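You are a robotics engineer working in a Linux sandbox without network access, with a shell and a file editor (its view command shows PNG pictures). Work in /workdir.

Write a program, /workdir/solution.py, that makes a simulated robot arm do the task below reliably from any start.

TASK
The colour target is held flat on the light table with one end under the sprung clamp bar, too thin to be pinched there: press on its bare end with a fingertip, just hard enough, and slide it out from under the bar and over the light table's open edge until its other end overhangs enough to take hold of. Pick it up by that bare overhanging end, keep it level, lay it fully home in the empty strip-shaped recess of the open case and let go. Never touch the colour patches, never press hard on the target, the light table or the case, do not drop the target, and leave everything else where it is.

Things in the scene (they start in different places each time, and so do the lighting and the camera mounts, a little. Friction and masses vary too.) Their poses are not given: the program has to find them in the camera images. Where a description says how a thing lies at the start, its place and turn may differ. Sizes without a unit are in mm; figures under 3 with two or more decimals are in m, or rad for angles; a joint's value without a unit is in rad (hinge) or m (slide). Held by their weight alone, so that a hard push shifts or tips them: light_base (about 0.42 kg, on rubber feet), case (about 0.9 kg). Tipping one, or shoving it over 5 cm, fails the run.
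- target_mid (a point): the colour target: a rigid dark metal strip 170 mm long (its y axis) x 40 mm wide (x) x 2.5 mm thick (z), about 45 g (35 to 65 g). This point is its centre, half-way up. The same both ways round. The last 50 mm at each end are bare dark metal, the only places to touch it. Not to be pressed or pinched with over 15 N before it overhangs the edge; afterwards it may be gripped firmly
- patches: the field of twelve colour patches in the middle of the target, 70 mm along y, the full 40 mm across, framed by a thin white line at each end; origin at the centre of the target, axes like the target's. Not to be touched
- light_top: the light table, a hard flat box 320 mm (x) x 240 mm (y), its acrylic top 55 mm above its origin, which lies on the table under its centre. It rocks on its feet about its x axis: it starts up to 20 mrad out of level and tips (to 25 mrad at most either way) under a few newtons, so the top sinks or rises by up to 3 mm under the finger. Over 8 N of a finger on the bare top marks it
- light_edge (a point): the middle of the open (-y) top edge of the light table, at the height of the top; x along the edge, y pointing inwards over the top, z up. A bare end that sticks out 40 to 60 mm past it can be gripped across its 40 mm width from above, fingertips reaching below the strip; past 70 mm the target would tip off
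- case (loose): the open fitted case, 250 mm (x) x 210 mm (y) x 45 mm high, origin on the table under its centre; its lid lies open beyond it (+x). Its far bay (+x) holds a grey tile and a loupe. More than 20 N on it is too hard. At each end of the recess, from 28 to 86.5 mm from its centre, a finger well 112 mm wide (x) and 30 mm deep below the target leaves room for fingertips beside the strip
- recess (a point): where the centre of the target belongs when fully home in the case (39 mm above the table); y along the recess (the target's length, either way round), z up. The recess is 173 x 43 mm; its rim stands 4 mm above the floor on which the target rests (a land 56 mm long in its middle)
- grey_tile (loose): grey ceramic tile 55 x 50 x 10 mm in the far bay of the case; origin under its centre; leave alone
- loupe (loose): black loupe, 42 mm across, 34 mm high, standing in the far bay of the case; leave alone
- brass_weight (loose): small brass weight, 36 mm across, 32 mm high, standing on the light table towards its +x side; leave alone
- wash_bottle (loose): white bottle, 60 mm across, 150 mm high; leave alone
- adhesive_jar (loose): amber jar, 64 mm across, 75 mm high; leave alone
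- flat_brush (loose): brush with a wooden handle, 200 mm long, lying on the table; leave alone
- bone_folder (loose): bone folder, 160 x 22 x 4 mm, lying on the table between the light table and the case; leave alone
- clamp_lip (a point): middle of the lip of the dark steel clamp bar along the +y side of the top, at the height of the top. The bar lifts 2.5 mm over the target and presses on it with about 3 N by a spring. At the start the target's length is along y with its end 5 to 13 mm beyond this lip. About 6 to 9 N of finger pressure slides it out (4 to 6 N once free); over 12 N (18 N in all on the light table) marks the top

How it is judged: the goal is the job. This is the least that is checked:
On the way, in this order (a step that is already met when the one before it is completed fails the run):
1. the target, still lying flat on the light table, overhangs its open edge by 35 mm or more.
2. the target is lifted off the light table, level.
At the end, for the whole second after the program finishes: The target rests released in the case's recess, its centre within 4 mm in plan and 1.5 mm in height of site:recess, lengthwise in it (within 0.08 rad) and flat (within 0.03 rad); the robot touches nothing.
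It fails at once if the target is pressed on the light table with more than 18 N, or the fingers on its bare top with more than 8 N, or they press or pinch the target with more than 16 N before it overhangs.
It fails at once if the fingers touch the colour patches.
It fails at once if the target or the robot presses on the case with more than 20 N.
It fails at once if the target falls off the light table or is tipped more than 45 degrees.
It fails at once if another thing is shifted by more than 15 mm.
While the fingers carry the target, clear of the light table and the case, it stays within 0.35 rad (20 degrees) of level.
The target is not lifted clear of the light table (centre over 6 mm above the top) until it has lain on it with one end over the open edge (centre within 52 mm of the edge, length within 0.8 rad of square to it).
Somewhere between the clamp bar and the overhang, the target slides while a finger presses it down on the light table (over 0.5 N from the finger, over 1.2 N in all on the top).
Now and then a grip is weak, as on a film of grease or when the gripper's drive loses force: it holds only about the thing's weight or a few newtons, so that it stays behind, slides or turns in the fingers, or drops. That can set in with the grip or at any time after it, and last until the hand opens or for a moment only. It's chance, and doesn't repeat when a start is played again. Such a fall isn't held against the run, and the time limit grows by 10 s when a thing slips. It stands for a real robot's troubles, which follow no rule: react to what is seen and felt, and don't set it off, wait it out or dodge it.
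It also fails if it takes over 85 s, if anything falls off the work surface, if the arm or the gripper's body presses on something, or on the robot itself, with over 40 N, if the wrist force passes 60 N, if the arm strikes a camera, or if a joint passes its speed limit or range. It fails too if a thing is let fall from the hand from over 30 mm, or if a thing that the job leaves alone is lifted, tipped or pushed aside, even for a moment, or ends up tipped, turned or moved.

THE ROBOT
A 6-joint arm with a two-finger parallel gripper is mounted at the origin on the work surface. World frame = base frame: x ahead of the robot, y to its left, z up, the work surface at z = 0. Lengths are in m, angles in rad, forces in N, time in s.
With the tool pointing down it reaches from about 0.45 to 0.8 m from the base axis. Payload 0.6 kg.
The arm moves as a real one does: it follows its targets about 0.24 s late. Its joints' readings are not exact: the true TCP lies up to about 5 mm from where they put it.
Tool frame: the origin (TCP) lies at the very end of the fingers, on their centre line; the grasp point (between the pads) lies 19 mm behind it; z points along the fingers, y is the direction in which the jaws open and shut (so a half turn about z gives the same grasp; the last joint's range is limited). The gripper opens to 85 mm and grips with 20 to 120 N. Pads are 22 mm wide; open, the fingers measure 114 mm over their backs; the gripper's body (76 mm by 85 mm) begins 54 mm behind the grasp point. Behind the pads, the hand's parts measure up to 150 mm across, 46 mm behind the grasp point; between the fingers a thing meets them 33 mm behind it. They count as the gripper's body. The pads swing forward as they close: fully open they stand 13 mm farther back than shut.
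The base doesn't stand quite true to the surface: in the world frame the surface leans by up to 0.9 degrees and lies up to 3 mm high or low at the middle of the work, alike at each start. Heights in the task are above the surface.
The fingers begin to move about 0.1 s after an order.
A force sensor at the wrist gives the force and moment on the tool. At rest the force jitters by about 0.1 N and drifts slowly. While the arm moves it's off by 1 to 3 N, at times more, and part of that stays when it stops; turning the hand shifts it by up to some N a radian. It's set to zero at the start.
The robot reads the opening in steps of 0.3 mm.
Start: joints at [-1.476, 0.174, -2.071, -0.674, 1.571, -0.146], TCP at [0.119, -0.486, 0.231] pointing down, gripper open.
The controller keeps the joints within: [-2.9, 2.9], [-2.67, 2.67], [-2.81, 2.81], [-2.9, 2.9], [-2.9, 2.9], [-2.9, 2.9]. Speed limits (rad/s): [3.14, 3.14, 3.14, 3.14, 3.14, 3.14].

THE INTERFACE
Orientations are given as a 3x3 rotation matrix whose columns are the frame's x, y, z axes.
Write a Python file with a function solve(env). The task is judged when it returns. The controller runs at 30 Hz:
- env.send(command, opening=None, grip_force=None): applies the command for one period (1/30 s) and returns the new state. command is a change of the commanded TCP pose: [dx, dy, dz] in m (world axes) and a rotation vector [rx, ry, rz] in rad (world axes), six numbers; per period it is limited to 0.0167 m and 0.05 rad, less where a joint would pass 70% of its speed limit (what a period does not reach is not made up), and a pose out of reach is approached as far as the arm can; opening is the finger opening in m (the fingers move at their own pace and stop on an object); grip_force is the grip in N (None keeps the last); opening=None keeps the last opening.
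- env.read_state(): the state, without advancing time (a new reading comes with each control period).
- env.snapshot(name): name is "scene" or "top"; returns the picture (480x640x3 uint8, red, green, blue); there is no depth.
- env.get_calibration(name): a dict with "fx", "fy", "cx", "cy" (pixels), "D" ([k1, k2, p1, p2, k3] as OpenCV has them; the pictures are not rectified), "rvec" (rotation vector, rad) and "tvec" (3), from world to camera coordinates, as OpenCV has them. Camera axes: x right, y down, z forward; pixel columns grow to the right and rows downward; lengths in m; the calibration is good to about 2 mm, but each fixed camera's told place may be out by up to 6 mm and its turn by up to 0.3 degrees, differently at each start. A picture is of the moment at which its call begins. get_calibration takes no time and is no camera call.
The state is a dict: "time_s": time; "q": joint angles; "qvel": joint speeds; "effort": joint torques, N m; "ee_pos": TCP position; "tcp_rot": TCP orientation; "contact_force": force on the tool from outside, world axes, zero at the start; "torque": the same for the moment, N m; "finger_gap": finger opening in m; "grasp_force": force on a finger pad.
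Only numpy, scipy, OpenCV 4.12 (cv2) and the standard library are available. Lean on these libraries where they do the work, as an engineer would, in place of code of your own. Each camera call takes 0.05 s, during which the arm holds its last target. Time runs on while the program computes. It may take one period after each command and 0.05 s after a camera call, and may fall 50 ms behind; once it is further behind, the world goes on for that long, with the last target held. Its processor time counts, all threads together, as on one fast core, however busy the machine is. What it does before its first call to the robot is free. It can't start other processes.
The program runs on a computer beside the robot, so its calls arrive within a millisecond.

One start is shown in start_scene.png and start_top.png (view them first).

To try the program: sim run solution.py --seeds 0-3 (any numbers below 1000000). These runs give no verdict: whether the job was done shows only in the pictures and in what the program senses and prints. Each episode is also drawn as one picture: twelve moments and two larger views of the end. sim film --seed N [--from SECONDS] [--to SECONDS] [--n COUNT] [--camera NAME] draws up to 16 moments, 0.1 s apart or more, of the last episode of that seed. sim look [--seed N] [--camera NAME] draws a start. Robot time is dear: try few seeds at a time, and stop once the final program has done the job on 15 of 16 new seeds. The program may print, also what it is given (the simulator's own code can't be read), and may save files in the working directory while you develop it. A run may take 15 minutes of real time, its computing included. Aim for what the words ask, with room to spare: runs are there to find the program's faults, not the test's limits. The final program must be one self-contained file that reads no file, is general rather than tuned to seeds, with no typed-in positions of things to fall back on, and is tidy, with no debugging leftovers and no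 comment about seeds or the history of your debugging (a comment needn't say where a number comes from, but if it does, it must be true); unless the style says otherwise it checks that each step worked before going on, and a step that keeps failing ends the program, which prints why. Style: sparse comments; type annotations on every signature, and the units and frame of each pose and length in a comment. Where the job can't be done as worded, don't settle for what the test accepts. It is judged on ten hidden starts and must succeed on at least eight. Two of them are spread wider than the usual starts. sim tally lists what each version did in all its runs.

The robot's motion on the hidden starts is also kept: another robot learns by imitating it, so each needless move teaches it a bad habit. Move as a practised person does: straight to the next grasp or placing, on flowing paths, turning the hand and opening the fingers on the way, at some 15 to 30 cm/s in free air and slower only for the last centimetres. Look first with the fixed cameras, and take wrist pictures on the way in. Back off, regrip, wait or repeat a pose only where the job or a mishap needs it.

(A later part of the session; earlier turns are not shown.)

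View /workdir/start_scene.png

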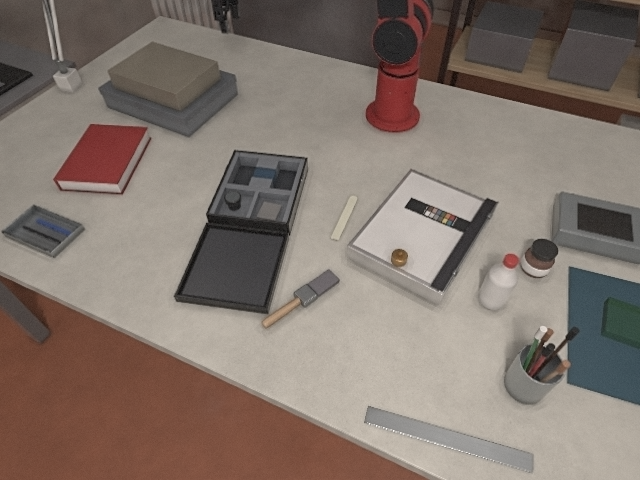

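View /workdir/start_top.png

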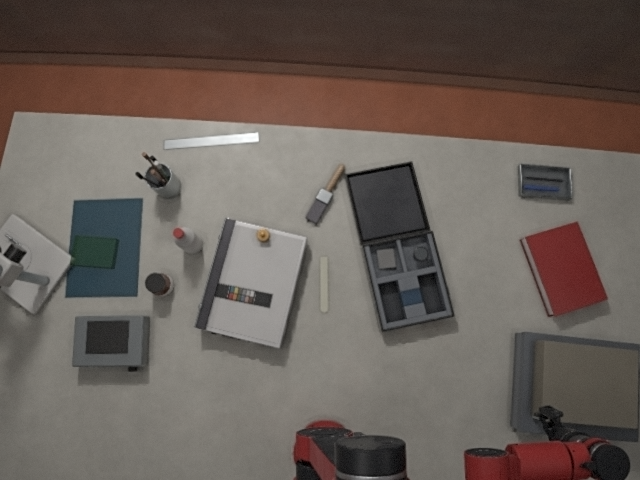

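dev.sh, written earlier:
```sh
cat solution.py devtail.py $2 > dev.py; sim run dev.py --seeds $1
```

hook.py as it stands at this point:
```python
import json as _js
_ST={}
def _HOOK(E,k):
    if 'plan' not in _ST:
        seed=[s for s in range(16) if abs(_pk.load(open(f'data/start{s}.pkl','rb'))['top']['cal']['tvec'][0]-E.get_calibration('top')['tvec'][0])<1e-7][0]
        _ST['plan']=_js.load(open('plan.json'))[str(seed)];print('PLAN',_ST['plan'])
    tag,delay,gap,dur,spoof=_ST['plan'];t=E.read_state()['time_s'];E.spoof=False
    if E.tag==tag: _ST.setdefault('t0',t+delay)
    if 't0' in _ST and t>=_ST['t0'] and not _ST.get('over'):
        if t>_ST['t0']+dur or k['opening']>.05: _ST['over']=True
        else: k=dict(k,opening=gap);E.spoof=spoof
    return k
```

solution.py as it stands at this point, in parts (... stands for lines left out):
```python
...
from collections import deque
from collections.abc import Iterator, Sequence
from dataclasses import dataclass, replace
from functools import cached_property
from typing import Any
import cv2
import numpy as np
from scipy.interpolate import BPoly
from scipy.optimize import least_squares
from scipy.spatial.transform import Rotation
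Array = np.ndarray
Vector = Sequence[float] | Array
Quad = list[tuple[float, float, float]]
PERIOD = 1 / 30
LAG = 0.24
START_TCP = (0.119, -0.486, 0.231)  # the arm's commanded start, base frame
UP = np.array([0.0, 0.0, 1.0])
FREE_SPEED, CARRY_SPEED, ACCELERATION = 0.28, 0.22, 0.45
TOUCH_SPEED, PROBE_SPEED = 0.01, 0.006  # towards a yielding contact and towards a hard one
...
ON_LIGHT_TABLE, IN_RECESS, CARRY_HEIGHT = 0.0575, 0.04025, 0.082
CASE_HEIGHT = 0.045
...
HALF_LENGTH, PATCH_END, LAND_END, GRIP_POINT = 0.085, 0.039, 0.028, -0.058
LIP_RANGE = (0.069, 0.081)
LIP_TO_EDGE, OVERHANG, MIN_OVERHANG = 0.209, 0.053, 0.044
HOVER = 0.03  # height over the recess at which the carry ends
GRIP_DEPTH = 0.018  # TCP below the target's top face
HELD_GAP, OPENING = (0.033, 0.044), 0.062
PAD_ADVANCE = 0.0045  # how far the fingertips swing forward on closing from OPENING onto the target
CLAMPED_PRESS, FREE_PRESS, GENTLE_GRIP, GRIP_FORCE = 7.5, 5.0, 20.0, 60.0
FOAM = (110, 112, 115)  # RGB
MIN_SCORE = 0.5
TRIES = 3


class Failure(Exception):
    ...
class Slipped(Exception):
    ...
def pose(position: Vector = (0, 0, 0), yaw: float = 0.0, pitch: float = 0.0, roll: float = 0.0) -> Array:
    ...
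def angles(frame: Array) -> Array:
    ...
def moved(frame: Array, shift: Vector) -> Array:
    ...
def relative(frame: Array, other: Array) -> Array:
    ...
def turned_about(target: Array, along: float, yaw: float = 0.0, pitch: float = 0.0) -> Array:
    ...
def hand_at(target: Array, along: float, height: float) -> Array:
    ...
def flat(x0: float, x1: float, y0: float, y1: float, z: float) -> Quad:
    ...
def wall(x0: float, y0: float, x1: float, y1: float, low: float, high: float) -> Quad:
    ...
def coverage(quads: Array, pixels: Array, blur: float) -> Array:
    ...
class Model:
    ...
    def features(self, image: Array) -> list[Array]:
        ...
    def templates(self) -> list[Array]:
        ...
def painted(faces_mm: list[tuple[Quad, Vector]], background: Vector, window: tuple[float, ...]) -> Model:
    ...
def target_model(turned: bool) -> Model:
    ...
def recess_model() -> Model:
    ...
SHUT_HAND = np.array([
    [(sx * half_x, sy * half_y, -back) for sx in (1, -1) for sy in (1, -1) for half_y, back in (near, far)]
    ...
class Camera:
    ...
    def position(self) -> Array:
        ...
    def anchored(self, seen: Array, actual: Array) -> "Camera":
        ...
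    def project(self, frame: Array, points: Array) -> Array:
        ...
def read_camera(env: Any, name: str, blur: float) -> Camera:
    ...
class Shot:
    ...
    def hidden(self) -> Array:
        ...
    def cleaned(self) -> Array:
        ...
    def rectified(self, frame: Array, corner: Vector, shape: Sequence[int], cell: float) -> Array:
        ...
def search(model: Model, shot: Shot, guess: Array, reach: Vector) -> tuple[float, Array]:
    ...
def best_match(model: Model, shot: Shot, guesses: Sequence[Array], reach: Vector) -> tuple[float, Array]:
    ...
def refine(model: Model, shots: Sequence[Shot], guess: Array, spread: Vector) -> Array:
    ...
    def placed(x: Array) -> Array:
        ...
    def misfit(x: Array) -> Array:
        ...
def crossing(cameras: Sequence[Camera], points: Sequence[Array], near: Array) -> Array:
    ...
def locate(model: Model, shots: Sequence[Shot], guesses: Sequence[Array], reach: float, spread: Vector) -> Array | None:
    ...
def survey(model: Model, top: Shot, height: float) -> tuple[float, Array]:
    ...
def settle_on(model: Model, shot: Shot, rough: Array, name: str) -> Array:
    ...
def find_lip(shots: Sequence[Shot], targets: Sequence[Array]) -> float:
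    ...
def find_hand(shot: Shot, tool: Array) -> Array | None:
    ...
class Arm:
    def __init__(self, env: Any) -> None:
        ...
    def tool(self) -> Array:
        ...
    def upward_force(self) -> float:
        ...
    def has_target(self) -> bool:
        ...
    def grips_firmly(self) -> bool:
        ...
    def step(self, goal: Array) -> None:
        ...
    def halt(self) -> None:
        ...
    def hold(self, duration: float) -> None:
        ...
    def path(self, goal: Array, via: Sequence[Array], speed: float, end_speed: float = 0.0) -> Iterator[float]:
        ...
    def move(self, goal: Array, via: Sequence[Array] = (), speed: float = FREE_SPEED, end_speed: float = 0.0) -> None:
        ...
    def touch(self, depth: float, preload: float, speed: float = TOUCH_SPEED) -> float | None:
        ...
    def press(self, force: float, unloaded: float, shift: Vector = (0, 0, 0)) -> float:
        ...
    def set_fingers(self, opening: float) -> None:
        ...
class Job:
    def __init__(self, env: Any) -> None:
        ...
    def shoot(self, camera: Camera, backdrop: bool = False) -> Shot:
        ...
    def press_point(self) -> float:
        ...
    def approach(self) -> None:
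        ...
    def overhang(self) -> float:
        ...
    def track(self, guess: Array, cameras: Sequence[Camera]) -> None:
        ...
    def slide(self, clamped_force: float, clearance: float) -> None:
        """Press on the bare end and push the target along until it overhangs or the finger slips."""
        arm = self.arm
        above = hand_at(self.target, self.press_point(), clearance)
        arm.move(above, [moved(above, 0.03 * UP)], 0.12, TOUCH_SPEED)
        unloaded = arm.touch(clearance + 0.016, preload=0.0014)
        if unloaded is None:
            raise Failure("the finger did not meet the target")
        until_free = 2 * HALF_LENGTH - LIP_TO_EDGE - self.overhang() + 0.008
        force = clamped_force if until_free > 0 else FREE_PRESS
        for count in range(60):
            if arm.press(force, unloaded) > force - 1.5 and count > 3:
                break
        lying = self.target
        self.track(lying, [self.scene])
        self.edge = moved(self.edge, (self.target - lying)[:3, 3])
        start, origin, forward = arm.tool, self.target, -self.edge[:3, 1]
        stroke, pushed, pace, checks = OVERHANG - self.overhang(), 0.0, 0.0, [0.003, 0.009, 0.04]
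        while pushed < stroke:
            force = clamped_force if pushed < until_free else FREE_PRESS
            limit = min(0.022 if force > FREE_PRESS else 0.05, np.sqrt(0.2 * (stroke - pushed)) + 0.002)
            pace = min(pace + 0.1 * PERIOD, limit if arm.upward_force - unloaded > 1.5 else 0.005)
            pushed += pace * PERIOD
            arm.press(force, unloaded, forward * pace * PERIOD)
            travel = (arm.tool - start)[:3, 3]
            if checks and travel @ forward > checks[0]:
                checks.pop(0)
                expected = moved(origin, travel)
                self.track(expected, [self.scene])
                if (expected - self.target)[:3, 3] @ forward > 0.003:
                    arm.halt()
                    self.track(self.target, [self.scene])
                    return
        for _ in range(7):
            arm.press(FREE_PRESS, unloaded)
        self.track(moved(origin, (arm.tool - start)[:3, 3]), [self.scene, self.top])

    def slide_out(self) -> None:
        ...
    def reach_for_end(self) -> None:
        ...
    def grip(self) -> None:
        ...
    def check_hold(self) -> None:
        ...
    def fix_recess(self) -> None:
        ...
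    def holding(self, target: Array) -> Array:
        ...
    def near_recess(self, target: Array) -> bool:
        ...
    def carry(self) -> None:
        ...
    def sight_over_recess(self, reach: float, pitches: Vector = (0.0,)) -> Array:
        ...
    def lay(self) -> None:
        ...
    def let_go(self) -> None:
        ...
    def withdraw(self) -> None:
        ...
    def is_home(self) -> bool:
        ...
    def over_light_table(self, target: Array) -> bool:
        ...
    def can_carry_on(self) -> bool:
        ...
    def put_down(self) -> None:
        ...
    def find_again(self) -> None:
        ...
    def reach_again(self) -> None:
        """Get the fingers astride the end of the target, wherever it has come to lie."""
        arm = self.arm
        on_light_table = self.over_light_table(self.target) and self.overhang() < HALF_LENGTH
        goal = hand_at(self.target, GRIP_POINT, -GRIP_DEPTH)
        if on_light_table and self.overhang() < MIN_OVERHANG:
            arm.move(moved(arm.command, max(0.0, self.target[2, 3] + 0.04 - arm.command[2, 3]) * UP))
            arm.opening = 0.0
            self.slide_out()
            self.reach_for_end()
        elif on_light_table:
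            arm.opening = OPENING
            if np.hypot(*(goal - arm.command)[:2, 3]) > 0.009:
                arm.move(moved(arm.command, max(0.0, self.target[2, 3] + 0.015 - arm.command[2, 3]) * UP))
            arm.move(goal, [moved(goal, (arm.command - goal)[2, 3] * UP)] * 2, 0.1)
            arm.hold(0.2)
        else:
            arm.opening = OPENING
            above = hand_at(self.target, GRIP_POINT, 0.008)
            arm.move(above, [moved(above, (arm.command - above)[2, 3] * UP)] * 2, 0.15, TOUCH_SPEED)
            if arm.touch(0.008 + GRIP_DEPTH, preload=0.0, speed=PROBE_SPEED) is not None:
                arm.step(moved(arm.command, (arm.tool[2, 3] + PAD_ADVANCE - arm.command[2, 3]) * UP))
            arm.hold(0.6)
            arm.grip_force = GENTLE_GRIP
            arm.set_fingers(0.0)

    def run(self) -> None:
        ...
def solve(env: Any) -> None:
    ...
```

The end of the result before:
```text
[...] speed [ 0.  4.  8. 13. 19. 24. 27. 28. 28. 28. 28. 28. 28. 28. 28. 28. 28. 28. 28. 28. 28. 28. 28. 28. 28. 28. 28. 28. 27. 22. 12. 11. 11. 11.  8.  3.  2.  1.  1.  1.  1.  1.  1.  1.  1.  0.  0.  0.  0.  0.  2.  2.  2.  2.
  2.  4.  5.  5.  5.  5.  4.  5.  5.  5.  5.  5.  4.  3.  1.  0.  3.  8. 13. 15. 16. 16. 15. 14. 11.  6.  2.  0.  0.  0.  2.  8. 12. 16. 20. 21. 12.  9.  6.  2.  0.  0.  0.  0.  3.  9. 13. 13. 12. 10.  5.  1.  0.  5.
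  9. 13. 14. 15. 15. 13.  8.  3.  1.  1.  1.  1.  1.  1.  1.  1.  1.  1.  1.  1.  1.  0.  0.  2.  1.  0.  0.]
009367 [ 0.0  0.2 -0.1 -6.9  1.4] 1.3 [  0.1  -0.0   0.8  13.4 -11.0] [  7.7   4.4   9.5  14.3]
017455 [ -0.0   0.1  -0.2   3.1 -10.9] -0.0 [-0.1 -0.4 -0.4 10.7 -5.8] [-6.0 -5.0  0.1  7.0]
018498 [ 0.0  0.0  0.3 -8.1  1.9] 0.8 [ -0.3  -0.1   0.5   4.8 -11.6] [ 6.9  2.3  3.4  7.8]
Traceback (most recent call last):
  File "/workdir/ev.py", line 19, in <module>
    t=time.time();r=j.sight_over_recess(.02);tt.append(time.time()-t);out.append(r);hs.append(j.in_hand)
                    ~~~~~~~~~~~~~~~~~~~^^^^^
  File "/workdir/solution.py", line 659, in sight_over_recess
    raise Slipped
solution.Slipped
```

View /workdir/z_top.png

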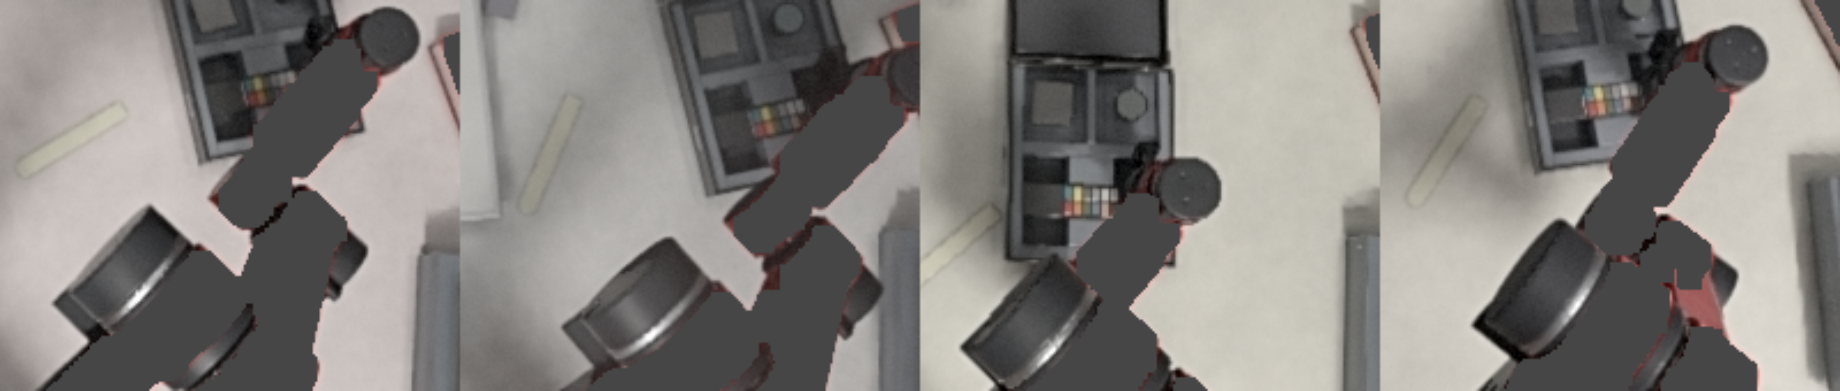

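```bash
cd /workdir; python3 - <<'E'
s=open('solution.py').read()
def rep(a,b):
    global s
    assert s.count(a)==1,(a,s.count(a));s=s.replace(a,b)
rep('''            if arm.touch(0.008 + GRIP_DEPTH, preload=0.0, speed=PROBE_SPEED) is not None:
                arm.step(moved(arm.command, (arm.tool[2, 3] + PAD_ADVANCE - arm.command[2, 3]) * UP))
''','''            arm.touch(0.008 + GRIP_DEPTH + PAD_ADVANCE, preload=0.0, speed=PROBE_SPEED)
            arm.step(moved(arm.command, (arm.tool[2, 3] + PAD_ADVANCE - arm.command[2, 3]) * UP))
''')
open('solution.py','w').write(s)
E
cat > hook2.py <<'E'
_ST={}
def _seed(j): return [s for s in range(16) if abs(_pk.load(open(f'data/start{s}.pkl','rb'))['top']['cal']['tvec'][0]-j.env.get_calibration('top')['tvec'][0])<1e-7][0]
_lay=Job.lay
def lay(j):
    if 'lay' in _ST or _seed(j)==1: return _lay(j)
    _ST['lay']=1;r=j.recess;j.recess=r@pose((.005,0,0) if _seed(j)==14 else (0,.004,0))
    try:_lay(j)
    finally:j.recess=r
Job.lay=lay
_sl=Job.slide
def slide(j,f,c):
    if _seed(j)==1 and 's' not in _ST: _ST['s']=1;f=2.;globals()['FREE_PRESS']=1.9
    try:_sl(j,f,c)
    finally:globals()['FREE_PRESS']=5.
Job.slide=slide
E
bash dev.sh 14,15,1 hook2.py | grep -v check_hold
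```

```text
seed 14: ran (40.26 s, 0.64 s of it while the program computed)
  peaks (forces smoothed over 0.04 s; joint_speed as a share of its limit): {'wrist_N': 8.94, 'joint_speed': 0.17}
  printed:
    4.62 approach done
    6.69 touch -0.03 z 84.6 -> 60.2
    7.31 track slip [3.  0.8] yaw 0 over -55.5 pitch -28 [0.87]
    7.89 track slip [0.3 0.1] yaw 2 over -51.2 pitch -31 [0.91]
    8.21 track slip [0.4 0.1] yaw 5 over -45.3 pitch -29 [0.9]
    9.29 track slip [-0.   0.3] yaw 1 over -14.0 pitch -23 [0.88]
    10.97 track slip [0.1 1. ] yaw 6 over 52.2 pitch 26 [0.85, 0.88]
    10.97 slide_out done
    10.97 fix_recess [665.5 177.2  58.6] [161.2  25.9   0.2] lip 69.2 recess [ 473.1 -303.7   41.4] [92.4  0.   0. ]
    12.43 reach_for_end done
    12.83 grip 0.037504 59.7 [-57.4   0.4 -16.5]
    13.00 carry RAISED Slipped() []
    13.33 can_carry_on False [663.4 176.6  55.4] [161.2  25.9   0.2] []
    13.47 touch None z 43.9 -> 43.5
    13.80 put_down done
    13.85 find_again None [667.4 175.5  60. ] [174.1   0.    0. ] rel [237.7 459.2  18.6] [81.6  0.   0. ] [0.71, 0.82, 0.74, 0.58]
    14.22 reach_again done
    14.62 grip 0.037504 59.8 [-57.6   0.1 -17.3]
    17.77 carry done
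    17.92 sight_over_recess [ 2.4  6.7 30.6] [10.7 17.6 -2.4] [0.79, 0.61, 0.78] hand [-57.2   3.1  -8.8]
    18.58 sight_over_recess [-0.5  0.8  8.9] [-0.4  3.4  0.2] [0.85, 0.78] hand [-57.5   2.8  -8.6]
    19.32 touch -0.66 z 42.3 -> 37.1
    19.52 sight_over_recess [ 0.1 -0.2  4.5] [-1.3 25.  -2.1] [0.82, 0.77] hand [-57.4   3.1 -10.5]
    20.08 sight_over_recess [-0.   0.7  6.4] [4.1 5.3 1.8] [0.85, 0.77] hand [-57.3   3.   -8.3]
    20.85 touch -0.65 z 41.7 -> 37.3
    21.05 sight_over_recess [1.1 0.1 4.3] [-6.4 33.1 -1.9] [0.82, 0.78] hand [-57.4   3.4 -10.4]
    21.65 sight_over_recess [-1.1  0.8  7.4] [-0.9  4.6  0.9] [0.85, 0.78] hand [-57.3   2.9  -8.3]
    22.38 touch -0.71 z 42.5 -> 37.5
    22.58 sight_over_recess [-1.6  0.2  4.3] [-1.1 19.5 -1. ] [0.85, 0.78] hand [-57.5   3.1 -10.4]
    22.58 lay done
    23.72 is_home False [2.9 0.4 3. ] [-6.6  0.   0. ] [0.85, 0.79]
    25.13 find_again None [ 479.1 -302.4   52.5] [ 83.6 -20.2   0. ] rel [ 6.2  0.7 11.1] [ -8.8 -20.2  -0. ] [0.43, 0.38, 0.29, 0.79]
    31.20 touch None z 80.3 -> 32.9
    32.17 reach_again done
    32.43 grip 0.037211 59.8 [-57.8  -0.1 -14.5]
    32.87 carry done
    32.97 sight_over_recess [ 1.5  0.6 13.1] [-12.7  -6.5   0.8] [0.82, 0.68, 0.8] hand [-57.1   2.6  -5. ]
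    33.63 sight_over_recess [-1.   0.8  9.7] [-5.9 19.6  0.5] [0.82, 0.82] hand [-57.4   2.7  -5.5]
    34.43 touch -0.61 z 44.0 -> 38.0
    34.63 sight_over_recess [0.1 0.3 3.5] [ 5.1 19.1 -1.4] [0.81, 0.81] hand [-57.7   2.7  -7.3]
    35.23 sight_over_recess [0.2 1.2 6.9] [ 8.5 -1.3  1.8] [0.82, 0.81] hand [-57.6   2.7  -5.6]
    36.10 touch -0.39 z 43.7 -> 37.7
    36.30 sight_over_recess [ 1.5 -0.   3.8] [ 2.3 23.8 -1.8] [0.82, 0.8] hand [-57.8   2.8  -7.8]
    36.90 sight_over_recess [-0.9  0.3  7.3] [-14.2  -9.1   0.3] [0.81, 0.81] hand [-57.5   2.4  -5.6]
    37.57 touch -0.13 z 43.4 -> 39.3
    37.77 sight_over_recess [-0.9  0.8  3.2] [-1.8  9.  -0.6] [0.82, 0.8] hand [-57.5   2.1  -5.9]
    37.77 lay done
    38.90 is_home True [-1.   0.4  0.2] [ 3.3 -7.5  0. ] [0.86, 0.82]
    The target is home.
    log 050215
    slide Fz range -1.4 8.9
    lay Fz range -1.7 4.0
seed 15: stopped at 85.00 s: out of time (85.0 s, 1.25 s of it while the program computed)
  peaks (forces smoothed over 0.04 s; joint_speed as a share of its limit): {'wrist_N': 8.42, 'joint_speed': 0.2}
  printed:
    4.67 approach done
    6.90 touch 0.66 z 83.9 -> 59.5
    7.12 track slip [4.  1.5] yaw 4 over -50.2 pitch -33 [0.89]
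    7.70 track slip [-0.1  0.4] yaw 14 over -46.1 pitch -27 [0.87]
    8.02 track slip [1.  0.5] yaw 21 over -40.3 pitch -37 [0.89]
    8.97 track slip [0.9 1.1] yaw 16 over -9.3 pitch -38 [0.88]
    10.43 track slip [0.1 1.1] yaw 8 over 50.4 pitch -7 [0.87, 0.84]
    10.43 slide_out done
    10.43 fix_recess [546.8 243.7  62.5] [-115.4   -7.2    0.1] lip 75.2 recess [ 485.2 -315.6   45.3] [-160.5    0.     0. ]
    11.90 reach_for_end done
    12.30 grip 0.037504 59.7 [-57.4   0.4 -16.4]
    15.73 carry done
    15.88 sight_over_recess [ 3.9  7.5 35.6] [ 17.2 -17.2   0.1] [0.79, 0.61, 0.77] hand [-57.1   1.7 -14.4]
    16.65 sight_over_recess [-0.8 -0.6  8.9] [-8.  12.1 -0. ] [0.74, 0.77] hand [-56.3   2.2 -13.9]
    17.75 touch 0.36 z 38.6 -> 30.3
    17.95 sight_over_recess [0.3 0.1 1.7] [-3.5 29.7 -2.5] [0.8, 0.79] hand [-56.5   2.2 -16.6]
    17.95 lay done
    19.08 is_home False [0.  4.3 1.6] [-11.9  19.6   0. ] [0.79, 0.79]
    20.46 find_again None [ 483.7 -313.7   42.2] [-133.2   16.     0. ] rel [-1.8  1.6 -3.1] [27.3 16.   0. ] [0.36, 0.33, 0.29, 0.78]
    26.59 touch None z 66.6 -> 20.5
    27.56 reach_again done
    27.89 grip 0.040141 1.3 [-57.6  -0.2 -16.7]
    27.93 carry RAISED Slipped() []
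    28.26 can_carry_on False [ 483.7 -313.7   42.2] [-133.2   16.     0. ] []
    28.56 touch None z 25.5 -> 26.1
    28.89 put_down done
    29.69 is_home False [-1.3  3.8  1.4] [-13.3  33.5   0. ] [0.76, 0.77]
    31.09 find_again None [ 481.2 -314.    41.1] [-150.1   17.9    0. ] rel [-4.2  0.9 -4.2] [10.4 17.9  0. ] [0.35, 0.32, 0.29, 0.78]
    37.26 touch None z 64.9 -> 19.3
    38.23 reach_again done
    38.49 grip 0.037797000000000004 59.1 [-57.8   0.5 -16.1]
    39.12 carry done
    39.23 sight_over_recess [-0.6  4.7 24.6] [-69.1  21.6   2.7] [0.78, 0.72, 0.73] hand [-61.6  -2.  -20.7]
    40.09 sight_over_recess [ 0.6  1.  10.8] [4.7 1.4 0.3] [0.75, 0.75] hand [-61.9  -2.8 -21.9]
    40.83 touch -0.06 z 35.1 -> 29.5
    41.02 sight_over_recess [ 0.1 -0.2  4.7] [-1.2 26.1 -2.4] [0.76, 0.78] hand [-61.6  -2.5 -23.1]
    41.59 sight_over_recess [-0.8  0.1  6.1] [-5.7  0.9  2.8] [0.81, 0.79] hand [-61.8  -2.5 -21.3]
    42.26 touch -0.0 z 33.2 -> 29.7
    42.46 sight_over_recess [ 1.6 -0.1  4.9] [ 3.9 19.5 -2.1] [0.77, 0.78] hand [-61.7  -2.6 -23. ]
    43.02 sight_over_recess [-0.8  0.5  7.4] [3.8 7.1 0.3] [0.8, 0.79] hand [-61.6  -2.7 -21.3]
    43.76 touch 0.17 z 34.0 -> 29.4
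    43.96 sight_over_recess [-1.5  0.2  4.9] [-4.7 28.6 -1.8] [0.76, 0.79] hand [-61.8  -2.5 -23.8]
    43.96 lay done
    45.09 is_home False [-1.5  0.5  3.1] [-14.4  -1.2   0. ] [0.79, 0.77]
    46.33 find_again None [ 481.1 -317.3   43.2] [-174.9   -1.8    0. ] rel [-3.8 -2.4 -2.1] [-14.5  -1.8   0. ] [0.34, 0.31, 0.28, 0.77]
    52.47 touch None z 67.4 -> 22.5
    53.43 reach_again done
    53.70 grip 0.037797000000000004 59.6 [-57.9  -0.1 -15.5]
    54.27 carry done
    54.37 sight_over_recess [-3.   2.5 22.4] [-49.2  -1.5   1.5] [0.8, 0.71, 0.77] hand [-61.6  -0.4 -19.3]
    55.23 sight_over_recess [0.3 0.8 9.9] [-10.6   7.1   0.3] [0.78, 0.78] hand [-61.8  -1.  -19.8]
    56.10 touch 0.0 z 34.5 -> 27.7
    56.30 sight_over_recess [-0.4  0.1  4. ] [13.9 39.3 -1.9] [0.76, 0.82] hand [-61.9  -0.5 -22.3]
    56.90 sight_over_recess [0.2 0.9 7.4] [-1.3  6.4  1.6] [0.81, 0.8] hand [-62.   -1.  -20.2]
    57.73 touch 0.1 z 33.6 -> 28.0
    58.01 sight_over_recess [1.1 0.1 4.1] [14.3 35.  -2.3] [0.81, 0.82] hand [-62.   -0.5 -22.4]
    58.61 sight_over_recess [-1.2  0.1  7.1] [4.8 2.5 0.8] [0.78, 0.83] hand [-61.6  -1.  -19.9]
    59.41 touch -0.21 z 33.6 -> 28.1
    59.61 sight_over_recess [-1.9  0.5  3.6] [ 8.3 22.5 -0.9] [0.77, 0.83] hand [-62.   -0.7 -22.1]
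    59.61 lay done
    60.74 is_home False [-1.5  0.6  3.3] [-7.3 -5.5  0. ] [0.78, 0.78]
    62.00 find_again None [ 481.  -317.3   42.9] [-155.4   -4.2    0. ] rel [-3.9 -2.4 -2.3] [ 5.  -4.2  0. ] [0.34, 0.3, 0.28, 0.76]
    68.13 touch None z 67.2 -> 22.4
    69.10 reach_again done
    69.37 grip 0.037797000000000004 59.5 [-57.9  -0.2 -15.4]
    69.93 carry done
    70.03 sight_over_recess [-2.3  2.1 22.8] [-38.9  -0.3   0.9] [0.8, 0.7, 0.77] hand [-61.4  -0.8 -19.4]
    70.90 sight_over_recess [ 0.2  0.9 10.2] [-10.3   8.6   0.1] [0.78, 0.76] hand [-61.6  -1.2 -20.2]
    71.73 touch 0.12 z 34.4 -> 27.7
    71.93 sight_over_recess [-0.1 -0.3  3.3] [-9.1 32.3 -1.9] [0.79, 0.82] hand [-61.3  -1.  -21.6]
    72.53 sight_over_recess [-0.1  0.6  6.7] [-8.6  5.6  2. ] [0.78, 0.83] hand [-61.4  -1.1 -20.1]
    73.37 touch 0.01 z 33.2 -> 27.9
    73.57 sight_over_recess [1.  0.2 4.1] [18.9 40.2 -2.3] [0.76, 0.83] hand [-61.7  -0.6 -22.5]
    74.17 sight_over_recess [-1.1  0.7  7.4] [ 2.5 -0.5  0.6] [0.78, 0.78] hand [-61.6  -1.2 -20.1]
    75.03 touch 0.13 z 33.8 -> 27.6
    75.23 sight_over_recess [-1.5  0.2  3.9] [ 1.9 29.3 -2. ] [0.78, 0.82] hand [-61.8  -0.7 -22.5]
    75.23 lay done
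    76.37 is_home False [-1.4  0.1  3.1] [-14.1  -3.9   0. ] [0.79, 0.78]
    77.67 find_again None [ 480.6 -317.9   42.6] [-169.4    3.7   -0. ] rel [-4.2 -3.  -2.6] [-9.   3.7  0. ] [0.34, 0.3, 0.27, 0.77]
    83.80 touch None z 66.6 -> 21.7
    84.77 reach_again done
seed 1: ran (19.54 s, 0.28 s of it while the program computed)
  peaks (forces smoothed over 0.04 s; joint_speed as a share of its limit): {'wrist_N': 7.0, 'joint_speed': 0.18}
  printed:
    4.28 approach done
    6.52 touch 0.44 z 85.7 -> 59.2
    6.73 track slip [3.8 1.3] yaw 9 over -50.5 pitch -33 [0.88]
    7.32 track slip [0.7 0.1] yaw 19 over -46.2 pitch -36 [0.88]
    7.57 track slip [0.6 0.2] yaw 17 over -39.7 pitch -32 [0.88]
    8.55 track slip [1.  0.5] yaw 22 over -8.5 pitch -41 [0.88]
    10.05 track slip [0.7 0.6] yaw 7 over 52.1 pitch -22 [0.87, 0.86]
    10.05 slide_out done
    10.05 fix_recess [664.2  88.5  63.2] [132.1 -21.6  -0. ] lip 74.8 recess [ 505.7 -345.1   45.9] [-52.4   0.    0. ]
    11.52 reach_for_end done
    11.92 grip 0.037797000000000004 59.7 [-57.4   0.3 -16.6]
    14.80 carry done
    14.95 sight_over_recess [10.7 14.2 40.2] [ 13.1 -10.   -1.9] [0.8, 0.69, 0.81] hand [-57.2   0.9 -15.8]
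    15.72 sight_over_recess [-0.7  0.4  8.7] [  6.6 -21.8   0.2] [0.79, 0.82] hand [-57.2   1.3 -15.1]
    16.85 touch -0.43 z 38.2 -> 28.8
    17.05 sight_over_recess [ 0.1 -0.1  0.6] [ 4.  26.  -1.9] [0.81, 0.83] hand [-57.3   1.5 -16.5]
    17.05 lay done
    18.18 is_home True [ 0.1 -0.2 -0.4] [-0.6 -3.9  0. ] [0.8, 0.85]
    The target is home.
    log 076563
    slide Fz range -0.8 7.0
    lay Fz range -1.6 3.7
seed 1 drawn, picture: /workdir/pics/film_44_1.png
seed 14 drawn, picture: /workdir/pics/film_44_14.png
seed 15 drawn, picture: /workdir/pics/film_44_15.png
3 run
```

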